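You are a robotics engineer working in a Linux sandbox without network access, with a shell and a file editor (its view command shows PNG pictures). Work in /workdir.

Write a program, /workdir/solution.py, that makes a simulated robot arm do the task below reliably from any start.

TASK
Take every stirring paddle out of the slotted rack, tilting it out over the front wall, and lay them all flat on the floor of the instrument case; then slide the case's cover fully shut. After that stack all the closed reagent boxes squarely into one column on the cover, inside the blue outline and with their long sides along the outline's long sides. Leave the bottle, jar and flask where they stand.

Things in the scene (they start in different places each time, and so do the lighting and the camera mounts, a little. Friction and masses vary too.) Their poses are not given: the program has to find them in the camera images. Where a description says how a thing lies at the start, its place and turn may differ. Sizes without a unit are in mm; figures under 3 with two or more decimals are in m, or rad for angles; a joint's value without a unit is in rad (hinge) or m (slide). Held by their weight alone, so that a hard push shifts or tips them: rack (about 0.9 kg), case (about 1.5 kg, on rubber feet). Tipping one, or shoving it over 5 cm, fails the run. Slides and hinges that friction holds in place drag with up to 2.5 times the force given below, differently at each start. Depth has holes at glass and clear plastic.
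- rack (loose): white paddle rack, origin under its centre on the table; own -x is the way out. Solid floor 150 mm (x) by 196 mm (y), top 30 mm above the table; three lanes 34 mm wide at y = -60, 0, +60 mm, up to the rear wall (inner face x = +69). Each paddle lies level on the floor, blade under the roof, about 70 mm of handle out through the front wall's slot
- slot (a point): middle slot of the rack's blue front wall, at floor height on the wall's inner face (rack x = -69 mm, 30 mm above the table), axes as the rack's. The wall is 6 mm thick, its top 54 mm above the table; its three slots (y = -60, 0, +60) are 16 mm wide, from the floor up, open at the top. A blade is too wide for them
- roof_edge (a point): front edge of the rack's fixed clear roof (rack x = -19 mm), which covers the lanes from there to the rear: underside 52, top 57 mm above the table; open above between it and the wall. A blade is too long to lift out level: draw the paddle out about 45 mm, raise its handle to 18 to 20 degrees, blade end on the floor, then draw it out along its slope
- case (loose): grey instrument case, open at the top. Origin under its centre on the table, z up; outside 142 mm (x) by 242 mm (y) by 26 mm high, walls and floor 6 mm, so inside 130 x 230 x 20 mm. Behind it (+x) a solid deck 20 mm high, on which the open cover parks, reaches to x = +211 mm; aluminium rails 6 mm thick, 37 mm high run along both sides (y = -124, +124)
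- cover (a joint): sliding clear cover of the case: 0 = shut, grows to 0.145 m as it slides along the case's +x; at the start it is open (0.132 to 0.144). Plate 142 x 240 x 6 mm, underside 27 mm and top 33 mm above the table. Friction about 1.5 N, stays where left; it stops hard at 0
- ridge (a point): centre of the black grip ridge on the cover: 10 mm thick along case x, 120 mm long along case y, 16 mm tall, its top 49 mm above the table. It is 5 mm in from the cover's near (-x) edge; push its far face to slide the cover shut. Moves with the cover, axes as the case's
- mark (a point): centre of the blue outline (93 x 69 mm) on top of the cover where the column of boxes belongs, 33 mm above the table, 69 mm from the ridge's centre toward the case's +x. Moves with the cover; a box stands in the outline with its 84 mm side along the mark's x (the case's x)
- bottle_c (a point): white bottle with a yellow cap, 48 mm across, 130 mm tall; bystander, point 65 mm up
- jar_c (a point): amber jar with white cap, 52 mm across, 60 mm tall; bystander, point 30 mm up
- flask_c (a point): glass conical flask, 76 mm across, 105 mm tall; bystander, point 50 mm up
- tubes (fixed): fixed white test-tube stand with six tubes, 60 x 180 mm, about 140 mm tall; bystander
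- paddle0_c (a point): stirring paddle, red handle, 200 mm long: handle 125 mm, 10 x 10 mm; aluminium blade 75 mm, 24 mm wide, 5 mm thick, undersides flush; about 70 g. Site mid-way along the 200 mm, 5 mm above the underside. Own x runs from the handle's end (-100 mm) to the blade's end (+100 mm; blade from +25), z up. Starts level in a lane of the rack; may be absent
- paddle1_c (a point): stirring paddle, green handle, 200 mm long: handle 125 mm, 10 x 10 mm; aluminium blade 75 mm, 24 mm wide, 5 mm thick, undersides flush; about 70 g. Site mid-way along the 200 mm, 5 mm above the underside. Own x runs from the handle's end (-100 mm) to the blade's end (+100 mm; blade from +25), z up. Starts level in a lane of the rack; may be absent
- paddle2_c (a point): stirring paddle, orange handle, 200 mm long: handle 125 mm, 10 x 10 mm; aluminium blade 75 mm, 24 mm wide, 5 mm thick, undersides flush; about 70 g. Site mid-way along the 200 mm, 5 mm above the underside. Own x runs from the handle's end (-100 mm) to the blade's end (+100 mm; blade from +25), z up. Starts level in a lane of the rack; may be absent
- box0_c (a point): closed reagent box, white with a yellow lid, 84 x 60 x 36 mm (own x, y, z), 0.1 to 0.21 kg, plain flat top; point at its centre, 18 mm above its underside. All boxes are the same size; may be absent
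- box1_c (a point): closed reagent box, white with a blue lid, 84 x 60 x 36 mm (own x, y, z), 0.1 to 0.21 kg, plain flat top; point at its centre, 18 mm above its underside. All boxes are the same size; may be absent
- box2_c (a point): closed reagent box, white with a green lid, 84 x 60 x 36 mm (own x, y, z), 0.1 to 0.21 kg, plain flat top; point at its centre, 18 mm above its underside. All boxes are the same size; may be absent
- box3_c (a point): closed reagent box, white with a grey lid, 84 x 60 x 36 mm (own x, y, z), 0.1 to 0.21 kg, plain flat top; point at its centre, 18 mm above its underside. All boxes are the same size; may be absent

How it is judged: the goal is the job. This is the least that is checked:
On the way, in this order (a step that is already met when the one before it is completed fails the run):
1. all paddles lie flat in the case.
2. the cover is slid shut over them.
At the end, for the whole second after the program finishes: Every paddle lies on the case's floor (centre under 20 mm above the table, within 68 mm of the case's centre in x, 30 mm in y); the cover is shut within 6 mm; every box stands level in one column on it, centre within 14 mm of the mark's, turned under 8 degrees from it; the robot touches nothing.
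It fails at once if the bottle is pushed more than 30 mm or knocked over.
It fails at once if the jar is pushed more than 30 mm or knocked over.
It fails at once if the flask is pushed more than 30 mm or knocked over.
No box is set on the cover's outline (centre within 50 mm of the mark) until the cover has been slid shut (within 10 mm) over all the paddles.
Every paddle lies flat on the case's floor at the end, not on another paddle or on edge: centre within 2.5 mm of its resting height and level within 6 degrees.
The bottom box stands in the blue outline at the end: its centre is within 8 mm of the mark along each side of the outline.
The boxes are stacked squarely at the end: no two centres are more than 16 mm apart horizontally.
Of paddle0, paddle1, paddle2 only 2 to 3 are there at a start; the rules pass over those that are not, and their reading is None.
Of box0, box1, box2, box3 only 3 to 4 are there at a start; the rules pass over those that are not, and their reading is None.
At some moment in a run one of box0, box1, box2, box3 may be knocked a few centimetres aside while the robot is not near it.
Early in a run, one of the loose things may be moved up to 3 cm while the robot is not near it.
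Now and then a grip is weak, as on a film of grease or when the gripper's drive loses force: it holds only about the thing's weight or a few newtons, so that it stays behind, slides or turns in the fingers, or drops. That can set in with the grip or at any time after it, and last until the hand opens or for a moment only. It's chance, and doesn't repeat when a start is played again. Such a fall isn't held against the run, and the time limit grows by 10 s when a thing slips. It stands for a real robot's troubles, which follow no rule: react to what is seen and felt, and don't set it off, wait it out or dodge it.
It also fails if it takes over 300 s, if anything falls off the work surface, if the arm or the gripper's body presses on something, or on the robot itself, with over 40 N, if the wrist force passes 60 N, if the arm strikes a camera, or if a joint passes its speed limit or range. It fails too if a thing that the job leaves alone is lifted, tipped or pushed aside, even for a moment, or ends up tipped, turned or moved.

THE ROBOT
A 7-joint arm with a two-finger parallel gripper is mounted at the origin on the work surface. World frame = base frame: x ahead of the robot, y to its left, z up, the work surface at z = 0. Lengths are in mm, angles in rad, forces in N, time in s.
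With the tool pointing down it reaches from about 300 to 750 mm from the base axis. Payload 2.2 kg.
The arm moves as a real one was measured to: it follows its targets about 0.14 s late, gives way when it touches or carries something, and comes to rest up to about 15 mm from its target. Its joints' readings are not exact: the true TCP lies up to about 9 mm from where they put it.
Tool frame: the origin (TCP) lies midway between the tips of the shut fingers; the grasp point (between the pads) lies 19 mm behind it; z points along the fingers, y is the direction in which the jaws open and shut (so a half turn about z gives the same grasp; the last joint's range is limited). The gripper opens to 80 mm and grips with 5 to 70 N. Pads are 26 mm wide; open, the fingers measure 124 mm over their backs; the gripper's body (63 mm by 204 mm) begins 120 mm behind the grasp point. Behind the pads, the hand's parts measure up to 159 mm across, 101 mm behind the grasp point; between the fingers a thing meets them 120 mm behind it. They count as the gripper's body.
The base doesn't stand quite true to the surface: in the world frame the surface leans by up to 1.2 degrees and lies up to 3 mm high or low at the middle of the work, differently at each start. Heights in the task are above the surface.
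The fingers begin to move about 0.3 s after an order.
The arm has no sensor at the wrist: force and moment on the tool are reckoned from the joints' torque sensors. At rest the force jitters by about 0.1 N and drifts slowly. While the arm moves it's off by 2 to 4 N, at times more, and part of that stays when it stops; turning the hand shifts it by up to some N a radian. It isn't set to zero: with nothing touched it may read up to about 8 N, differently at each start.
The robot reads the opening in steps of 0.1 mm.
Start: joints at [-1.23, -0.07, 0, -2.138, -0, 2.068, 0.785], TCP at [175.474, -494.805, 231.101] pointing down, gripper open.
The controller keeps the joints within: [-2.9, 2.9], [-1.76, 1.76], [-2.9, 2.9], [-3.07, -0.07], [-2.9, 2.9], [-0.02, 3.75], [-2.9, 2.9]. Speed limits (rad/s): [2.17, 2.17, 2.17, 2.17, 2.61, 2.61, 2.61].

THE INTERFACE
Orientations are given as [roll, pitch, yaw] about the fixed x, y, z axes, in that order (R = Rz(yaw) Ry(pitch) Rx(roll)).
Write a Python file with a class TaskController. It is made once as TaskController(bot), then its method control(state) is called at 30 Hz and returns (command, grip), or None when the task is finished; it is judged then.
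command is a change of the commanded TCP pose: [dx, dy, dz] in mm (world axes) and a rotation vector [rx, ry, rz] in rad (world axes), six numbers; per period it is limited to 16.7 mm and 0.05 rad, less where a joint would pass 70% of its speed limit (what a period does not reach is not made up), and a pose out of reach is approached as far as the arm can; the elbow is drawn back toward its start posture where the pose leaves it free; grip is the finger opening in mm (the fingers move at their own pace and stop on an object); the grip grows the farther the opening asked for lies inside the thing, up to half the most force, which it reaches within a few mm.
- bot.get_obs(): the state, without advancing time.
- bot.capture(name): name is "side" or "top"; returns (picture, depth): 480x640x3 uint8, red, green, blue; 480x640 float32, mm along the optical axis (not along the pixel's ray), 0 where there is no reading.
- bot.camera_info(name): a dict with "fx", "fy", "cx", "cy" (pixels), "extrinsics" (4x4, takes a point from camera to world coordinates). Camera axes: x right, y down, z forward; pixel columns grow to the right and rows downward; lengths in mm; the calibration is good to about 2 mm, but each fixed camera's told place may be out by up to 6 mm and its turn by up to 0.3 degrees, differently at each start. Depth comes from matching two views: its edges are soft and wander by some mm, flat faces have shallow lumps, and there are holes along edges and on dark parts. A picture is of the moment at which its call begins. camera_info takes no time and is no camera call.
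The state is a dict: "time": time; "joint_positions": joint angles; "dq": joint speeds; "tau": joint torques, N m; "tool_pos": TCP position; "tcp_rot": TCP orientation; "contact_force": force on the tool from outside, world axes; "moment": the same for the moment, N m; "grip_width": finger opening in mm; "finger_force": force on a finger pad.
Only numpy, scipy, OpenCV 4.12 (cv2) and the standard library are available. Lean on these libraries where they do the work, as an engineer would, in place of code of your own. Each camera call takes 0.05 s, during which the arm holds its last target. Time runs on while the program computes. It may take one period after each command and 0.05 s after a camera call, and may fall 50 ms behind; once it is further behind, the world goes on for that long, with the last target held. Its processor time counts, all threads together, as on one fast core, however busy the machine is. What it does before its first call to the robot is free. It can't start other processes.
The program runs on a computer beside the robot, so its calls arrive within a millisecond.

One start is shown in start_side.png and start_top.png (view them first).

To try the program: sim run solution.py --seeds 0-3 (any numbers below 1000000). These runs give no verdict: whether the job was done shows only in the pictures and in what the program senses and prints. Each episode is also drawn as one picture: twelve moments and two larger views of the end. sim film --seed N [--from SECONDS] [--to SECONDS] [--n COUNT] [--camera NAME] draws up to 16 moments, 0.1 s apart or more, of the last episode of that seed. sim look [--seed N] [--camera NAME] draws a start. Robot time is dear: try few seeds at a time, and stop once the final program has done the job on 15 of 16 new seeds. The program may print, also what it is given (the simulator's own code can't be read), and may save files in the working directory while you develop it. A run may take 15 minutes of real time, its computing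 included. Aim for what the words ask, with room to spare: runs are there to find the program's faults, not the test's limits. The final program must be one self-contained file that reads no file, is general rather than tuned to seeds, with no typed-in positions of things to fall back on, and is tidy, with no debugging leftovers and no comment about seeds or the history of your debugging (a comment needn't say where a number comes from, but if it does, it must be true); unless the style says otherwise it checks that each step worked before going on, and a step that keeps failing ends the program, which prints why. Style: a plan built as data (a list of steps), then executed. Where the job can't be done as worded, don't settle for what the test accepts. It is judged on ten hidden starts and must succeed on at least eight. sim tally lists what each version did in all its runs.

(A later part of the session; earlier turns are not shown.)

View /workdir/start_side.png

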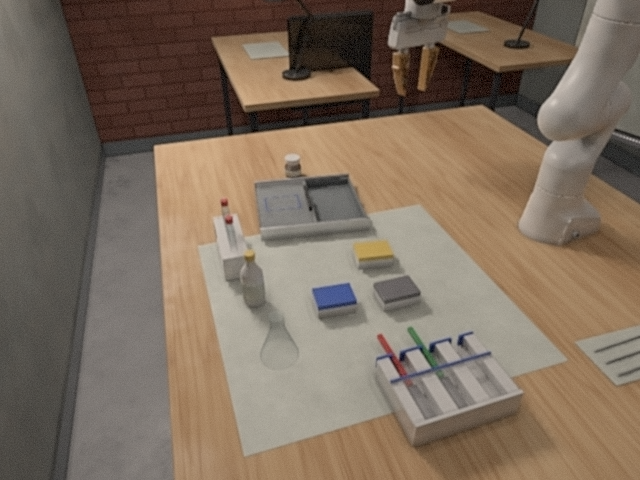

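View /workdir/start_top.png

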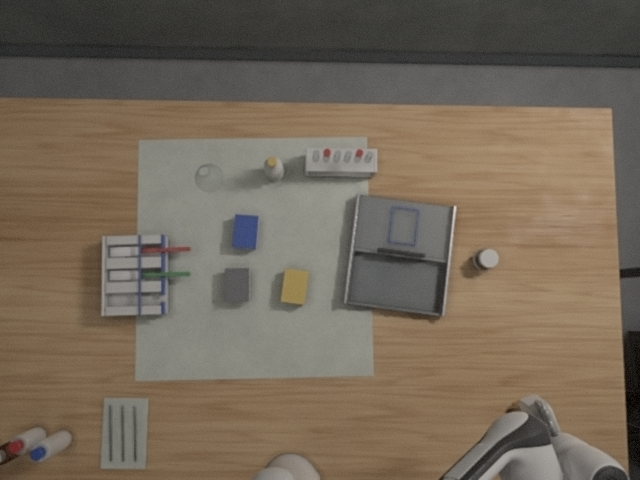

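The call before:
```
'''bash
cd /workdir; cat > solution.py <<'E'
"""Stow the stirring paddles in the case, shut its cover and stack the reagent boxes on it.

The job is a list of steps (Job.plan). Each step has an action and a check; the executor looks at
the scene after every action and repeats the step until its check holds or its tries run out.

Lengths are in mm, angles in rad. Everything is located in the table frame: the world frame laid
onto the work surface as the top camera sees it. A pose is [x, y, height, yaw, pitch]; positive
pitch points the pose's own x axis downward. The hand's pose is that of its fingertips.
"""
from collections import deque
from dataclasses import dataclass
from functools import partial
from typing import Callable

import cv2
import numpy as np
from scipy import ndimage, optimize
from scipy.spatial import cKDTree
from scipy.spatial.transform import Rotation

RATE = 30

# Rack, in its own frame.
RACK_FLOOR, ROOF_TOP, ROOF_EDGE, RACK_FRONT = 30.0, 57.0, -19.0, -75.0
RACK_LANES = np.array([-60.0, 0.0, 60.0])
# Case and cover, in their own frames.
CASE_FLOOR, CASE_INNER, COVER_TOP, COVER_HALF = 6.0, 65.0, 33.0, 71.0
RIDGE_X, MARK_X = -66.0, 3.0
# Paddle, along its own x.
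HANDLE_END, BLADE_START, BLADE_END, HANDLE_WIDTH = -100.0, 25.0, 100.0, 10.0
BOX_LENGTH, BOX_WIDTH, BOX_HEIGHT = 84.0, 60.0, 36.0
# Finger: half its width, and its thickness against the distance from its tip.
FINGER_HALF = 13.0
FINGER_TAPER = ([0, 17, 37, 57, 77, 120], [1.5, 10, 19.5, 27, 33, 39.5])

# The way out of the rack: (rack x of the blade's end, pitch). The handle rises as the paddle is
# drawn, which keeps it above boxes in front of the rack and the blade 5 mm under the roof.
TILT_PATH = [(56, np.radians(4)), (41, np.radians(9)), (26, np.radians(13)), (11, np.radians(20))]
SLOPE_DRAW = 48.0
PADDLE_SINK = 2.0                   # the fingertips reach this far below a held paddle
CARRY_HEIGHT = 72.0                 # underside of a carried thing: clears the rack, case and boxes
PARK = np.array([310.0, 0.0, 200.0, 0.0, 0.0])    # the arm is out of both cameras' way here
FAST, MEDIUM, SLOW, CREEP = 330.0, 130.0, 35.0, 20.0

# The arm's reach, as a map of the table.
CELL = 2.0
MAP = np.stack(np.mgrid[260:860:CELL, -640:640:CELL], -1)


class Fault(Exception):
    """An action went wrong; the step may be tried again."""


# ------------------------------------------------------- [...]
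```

View /workdir/pics/a.png

```text
Optimization terminated successfully.
         Current function value: -26.190735
         Iterations: 11
         Function evaluations: 21
Optimization terminated successfully.
         Current function value: -18.997797
         Iterations: 10
         Function evaluations: 22
Optimization terminated successfully.
         Current function value: -26.165829
         Iterations: 10
         Function evaluations: 19
Optimization terminated successfully.
         Current function value: -18.946432
         Iterations: 14
         Function evaluations: 23
0 t 0.67 0.34 side shift [10.9  1.5  0. ] rack [588.6 366.4   0.   81.    0. ] case [ 472.  -273.     0.     3.5    0. ] open 137.25 markoff [-0.4 -0.1  0. ] wood [52.5  6.8 15.9]
    {'yellow': array([461.5, 179.4,  36. ,   2. ,   0. ]), 'blue': array([467.4,  56.2,  36. ,   0.3,   0. ]), 'green': array([671.5,  60.7,  36. , -15.1,   0. ]), 'grey': array([700.4, 164.6,  36. ,   0.8,   0. ])}
Optimization terminated successfully.
         Current function value: -26.165829
         Iterations: 10
         Function evaluations: 19
    red len 119 35.373486328125004 [-103.9  -60.5   30.    66.1  -56.8   30. ] dyaw 1.3 True
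Optimization terminated successfully.
         Current function value: -18.946432
         Iterations: 14
         Function evaluations: 23
    green len 122 37.360791015625 [-111.1   -1.    30.    58.8    4.5   30. ] dyaw 1.9 True
Optimization terminated successfully.
         Current function value: -26.921301
         Iterations: 11
         Function evaluations: 21
Optimization terminated successfully.
         Current function value: -16.311260
         Iterations: 10
         Function evaluations: 21
Optimization terminated successfully.
         Current function value: -27.048405
         Iterations: 12
         Function evaluations: 22
Optimization terminated successfully.
         Current function value: -16.420876
         Iterations: 12
         Function evaluations: 24
1 t 0.43 0.26 side shift [-3.6 11.2  0. ] rack [542.9 353.    0.   91.7   0. ] case [ 518.6 -229.8    0.    -1.5    0. ] open 135.75 markoff [ 1.  -0.2  0. ] wood [54.7  4.5 17.9]
    {'yellow': array([433.9,  19.9,  36. ,  12.3,   0. ]), 'blue': array([588.6,  88.5,  36. , -21.3,   0. ]), 'green': array([691.2, -25.9,  36. ,  -0.7,   0. ]), 'grey': array([437.9, 168.3,  36. , -13.6,   0. ])}
Optimization terminated successfully.
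         Current function value: -27.454153
         Iterations: 13
         Function evaluations: 27
    red len 124 37.05556640625 [-110.8  -59.9   30.    59.2  -58.7   30. ] dyaw 0.4 True
Optimization terminated successfully.
         Current function value: -17.068666
         Iterations: 10
         Function evaluations: 22
    green len 118 40.773364257812496 [-105.4    0.8   30.    64.5   -4.8   30. ] dyaw -1.9 True
Optimization terminated successfully.
         Current function value: -23.602116
         Iterations: 10
         Function evaluations: 21
Optimization terminated successfully.
         Current function value: -16.806913
         Iterations: 9
         Function evaluations: 21
Optimization terminated successfully.
         Current function value: -23.610512
         Iterations: 11
         Function evaluations: 22
Optimization terminated successfully.
         Current function value: -16.846401
         Iterations: 11
         Function evaluations: 23
2 t 0.36 0.25 side shift [-0.8 -4.6  0. ] rack [494.5 329.5   0.   74.8   0. ] case [ 509.2 -203.7    0.    -7.9    0. ] open 138.75 markoff [-0.2 -1.7  0. ] wood [49.   5.3 16.6]
    {'yellow': array([665.9,  21.3,  36. ,  -6.3,   0. ]), 'blue': array([633. , 161.8,  36. ,  -6.2,   0. ]), 'green': array([503.9,  14. ,  36. ,  15.2,   0. ]), 'grey': array([494.1, 108. ,  36. ,   6.7,   0. ])}
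Optimization terminated successfully.
         Current function value: -23.610512
         Iterations: 11
         Function evaluations: 22
    red len 118 36.396874999999994 [-106.8  -60.2   30.    63.2  -59.9   30. ] dyaw 0.1 True
Optimization terminated successfully.
         Current function value: -16.846401
         Iterations: 11
         Function evaluations: 23
    green len 118 36.870019531249994 [-106.3   -1.7   30.    63.6    2.2   30. ] dyaw 1.3 True
Optimization terminated successfully.
         Current function value: -26.644073
         Iterations: 10
         Function evaluations: 19
Optimization terminated successfully.
         Current function value: -15.222308
         Iterations: 12
         Function evaluations: 23
Optimization terminated successfully.
         Current function value: -26.839880
         Iterations: 9
         Function evaluations: 20
Optimization terminated successfully.
         Current function value: -15.218800
         Iterations: 9
         Function evaluations: 20
3 t 0.36 0.26 side shift [ 0.2 -7.8  0. ] rack [554.8 308.    0.   86.4   0. ] case [ 451.1 -220.8    0.    -5.8    0. ] open 144.0 markoff [ 0.2 -0.8  0. ] wood [49.5  4.6 16.4]
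    {'yellow': array([479.3, -21.8,  36. ,  13.9,   0. ]), 'blue': array([686.8, 140.6,  36. , -11.7,   0. ]), 'green': array([626.7,  38.6,  36. ,   1.9,   0. ]), 'grey': array([507.9, 102.3,  36. , -13.1,   0. ])}
Optimization terminated successfully.
         Current function value: -26.839880
         Iterations: 9
         Function evaluations: 20
    red len 122 36.1 [-110.3  -60.5   30.    59.6  -63.1   30. ] dyaw -0.9 True
Optimization terminated successfully.
         Current function value: -15.218800
         Iterations: 9
         Function evaluations: 20
    orange len 120 35.566845703125004 [-105.6   61.8   30.    64.3   57.5   30. ] dyaw -1.4 True
Optimization terminated successfully.
         Current function value: -12.801778
         Iterations: 10
         Function evaluations: 18
Optimization terminated successfully.
         Current function value: -12.586187
         Iterations: 7
         Function evaluations: 15
Optimization terminated successfully.
         Current function value: -12.729343
         Iterations: 8
         Function evaluations: 19
Optimization terminated successfully.
         Current function value: -12.643834
         Iterations: 7
         Function evaluations: 15
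4 t 0.34 0.24 side shift [ 0.8  0.8 -0. ] rack [568.6 348.5   0.   81.8   0. ] case [ 494.3 -294.8    0.    -6.3    0. ] open 141.0 markoff [-1.1  0.5  0. ] wood [52.   5.9 17.2]
    {'yellow': array([643.9,  43.5,  36. ,  -3.2,   0. ]), 'blue': array([539.1, -48.4,  36. ,   0.3,   0. ]), 'green': array([659.2, 153.1,  36. ,   5.1,   0. ]), 'grey': array([426.9, 145.9,  36. ,  -8.2,   0. ])}
Optimization terminated successfully.
         Current function value: -12.729343
         Iterations: 8
         Function evaluations: 19
    green len 120 37.064843749999994 [-104.8    0.    30.    65.2    3.4   30. ] dyaw 1.1 True
Optimization terminated successfully.
         Current function value: -12.643834
         Iterations: 7
         Function evaluations: 15
    orange len 120 38.386865234374994 [-104.1   59.    30.    65.9   60.9   30. ] dyaw 0.6 True
Optimization terminated successfully.
         Current function value: -25.090225
         Iterations: 12
         Function evaluations: 22
Optimization terminated successfully.
         Current function value: -21.113205
         Iterations: 9
         Function evaluations: 19
Optimization terminated successfully.
         Current function value: -17.217079
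         Iterations: 9
         Function evaluations: 21
Optimization terminated successfully.
         Current function value: -25.304207
         Iterations: 10
         Function evaluations: 23
Optimization terminated successfully.
         Current function value: -21.096972
         Iterations: 15
         Function evaluations: 27
Optimization terminated successfully.
         Current function value: -17.177406
         Iterations: 8
         Function evaluations: 18
5 t 0.48 0.27 side shift [ 3.1 -1.2  0. ] rack [588.4 355.5   0.   79.1   0. ] case [ 503.7 -196.9    0.    -8.2    0. ] open 132.75 markoff [-0.4 -0.4  0. ] wood [50.2  3.4 14.8]
    {'yellow': array([687.8, 152.4,  36. ,  16.2,   0. ]), 'blue': array([450. ,   8. ,  36. ,   3.8,   0. ]), 'green': array([645.6,  47. ,  36. ,  -4.5,   0. ]), 'grey': array([524.9, 110. ,  36. ,  10.5,   0. ])}
Optimization terminated successfully.
         Current function value: -25.304207
         Iterations: 10
         Function evaluations: 23
    red len 119 35.85878906250001 [-104.6  -60.    30.    65.4  -59.3   30. ] dyaw 0.2 True
Optimization terminated successfully.
         Current function value: -21.096972
         Iterations: 15
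         Function evaluations: 27
    green len 115 37.562109375000006 [-103.7    0.4   30.    66.3    1.9   30. ] dyaw 0.5 True
Optimization terminated successfully.
         Current function value: -17.177406
         Iterations: 8
         Function evaluations: 18
    orange len 123 37.43593750000001 [-108.6   59.8   30.    61.4   61.5   30. ] dyaw 0.6 True
Optimization terminated successfully.
         Current function value: -26.283463
         Iterations: 11
         Function evaluations: 23
Optimization terminated successfully.
         Current function value: -13.473160
         Iterations: 12
         Function evaluations: 25
Optimization terminated successfully.
         Current function value: -26.090078
         Iterations: 10
         Function evaluations: 19
Optimization terminated successfully.
         Current function value: -13.450104
         Iterations: 13
         Function evaluations: 23
6 t 0.34 0.26 side shift [-1.2 -3.5  0. ] rack [530.1 368.    0.   87.2   0. ] case [ 523.4 -241.9    0.    -3.2    0. ] open 140.25 markoff [0.1 0.3 0. ] wood [52.   5.6 15.9]
    {'yellow': array([637.8, 126. ,  36. ,   8.1,   0. ]), 'blue': array([628.1,   3.8,  36. , -10.3,   0. ]), 'green': array([479.3, 116.8,  36. ,  -2.8,   0. ]), 'grey': array([470.1,  -6.3,  36. ,  12.6,   0. ])}
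Optimization terminated successfully.
         Current function value: -26.090078
         Iterations: 10
         Function evaluations: 19
    red len 124 36.04702148437501 [-111.   -59.6   30.    59.   -61.7   30. ] dyaw -0.7 True
Optimization terminated successfully.
         Current function value: -13.450104
         Iterations: 13
         Function evaluations: 23
    orange len 124 36.28345947265625 [-110.5   60.6   30.    59.5   63.2   30. ] dyaw 0.9 True
Optimization terminated successfully.
         Current function value: -23.088009
         Iterations: 8
         Function evaluations: 17
Optimization terminated successfully.
         Current function value: -16.113998
         Iterations: 13
         Function evaluations: 24
Optimization terminated successfully.
         Current function value: -11.673399
         Iterations: 10
         Function evaluations: 20
Optimization terminated successfully.
         Current function value: -23.016508
         Iterations: 13
         Function evaluations: 23
Optimization terminated successfully.
         Current function value: -16.195539
         Iterations: 11
         Function evaluations: 23
Optimization terminated successfully.
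         Current function value: -11.634880
         Iterations: 10
         Function evaluations: 21
7 t 0.37 0.27 side shift [-1.4 -0.5  0. ] rack [507.3 380.7   0.   79.8   0. ] case [ 440.8 -272.9    0.     5.5    0. ] open 144.75 markoff [0. 0. 0.] wood [47.4  5.8 16.2]
    {'yellow': array([441. , -50.1,  36. , -11.3,   0. ]), 'blue': array([638.5, -12.5,  36. ,   1.6,   0. ]), 'green': array([475.8, 132. ,  36. , -17.4,   0. ]), 'grey': array([678.4,  98.7,  36. ,  -5.1,   0. ])}
Optimization terminated successfully.
         Current function value: -23.016508
         Iterations: 13
         Function evaluations: 23
    red len 122 35.45848388671875 [-107.3  -59.8   30.    62.7  -61.2   30. ] dyaw -0.5 True
Optimization terminated successfully.
         Current function value: -16.195539
         Iterations: 11
         Function evaluations: 23
    green len 122 36.7234375 [-108.    -1.6   30.    61.9    1.8   30. ] dyaw 1.1 True
Optimization terminated successfully.
         Current function value: -11.634880
         Iterations: 10
         Function evaluations: 21
    orange len 120 37.2912109375 [-105.9   60.7   30.    64.1   59.4   30. ] dyaw -0.5 True
```

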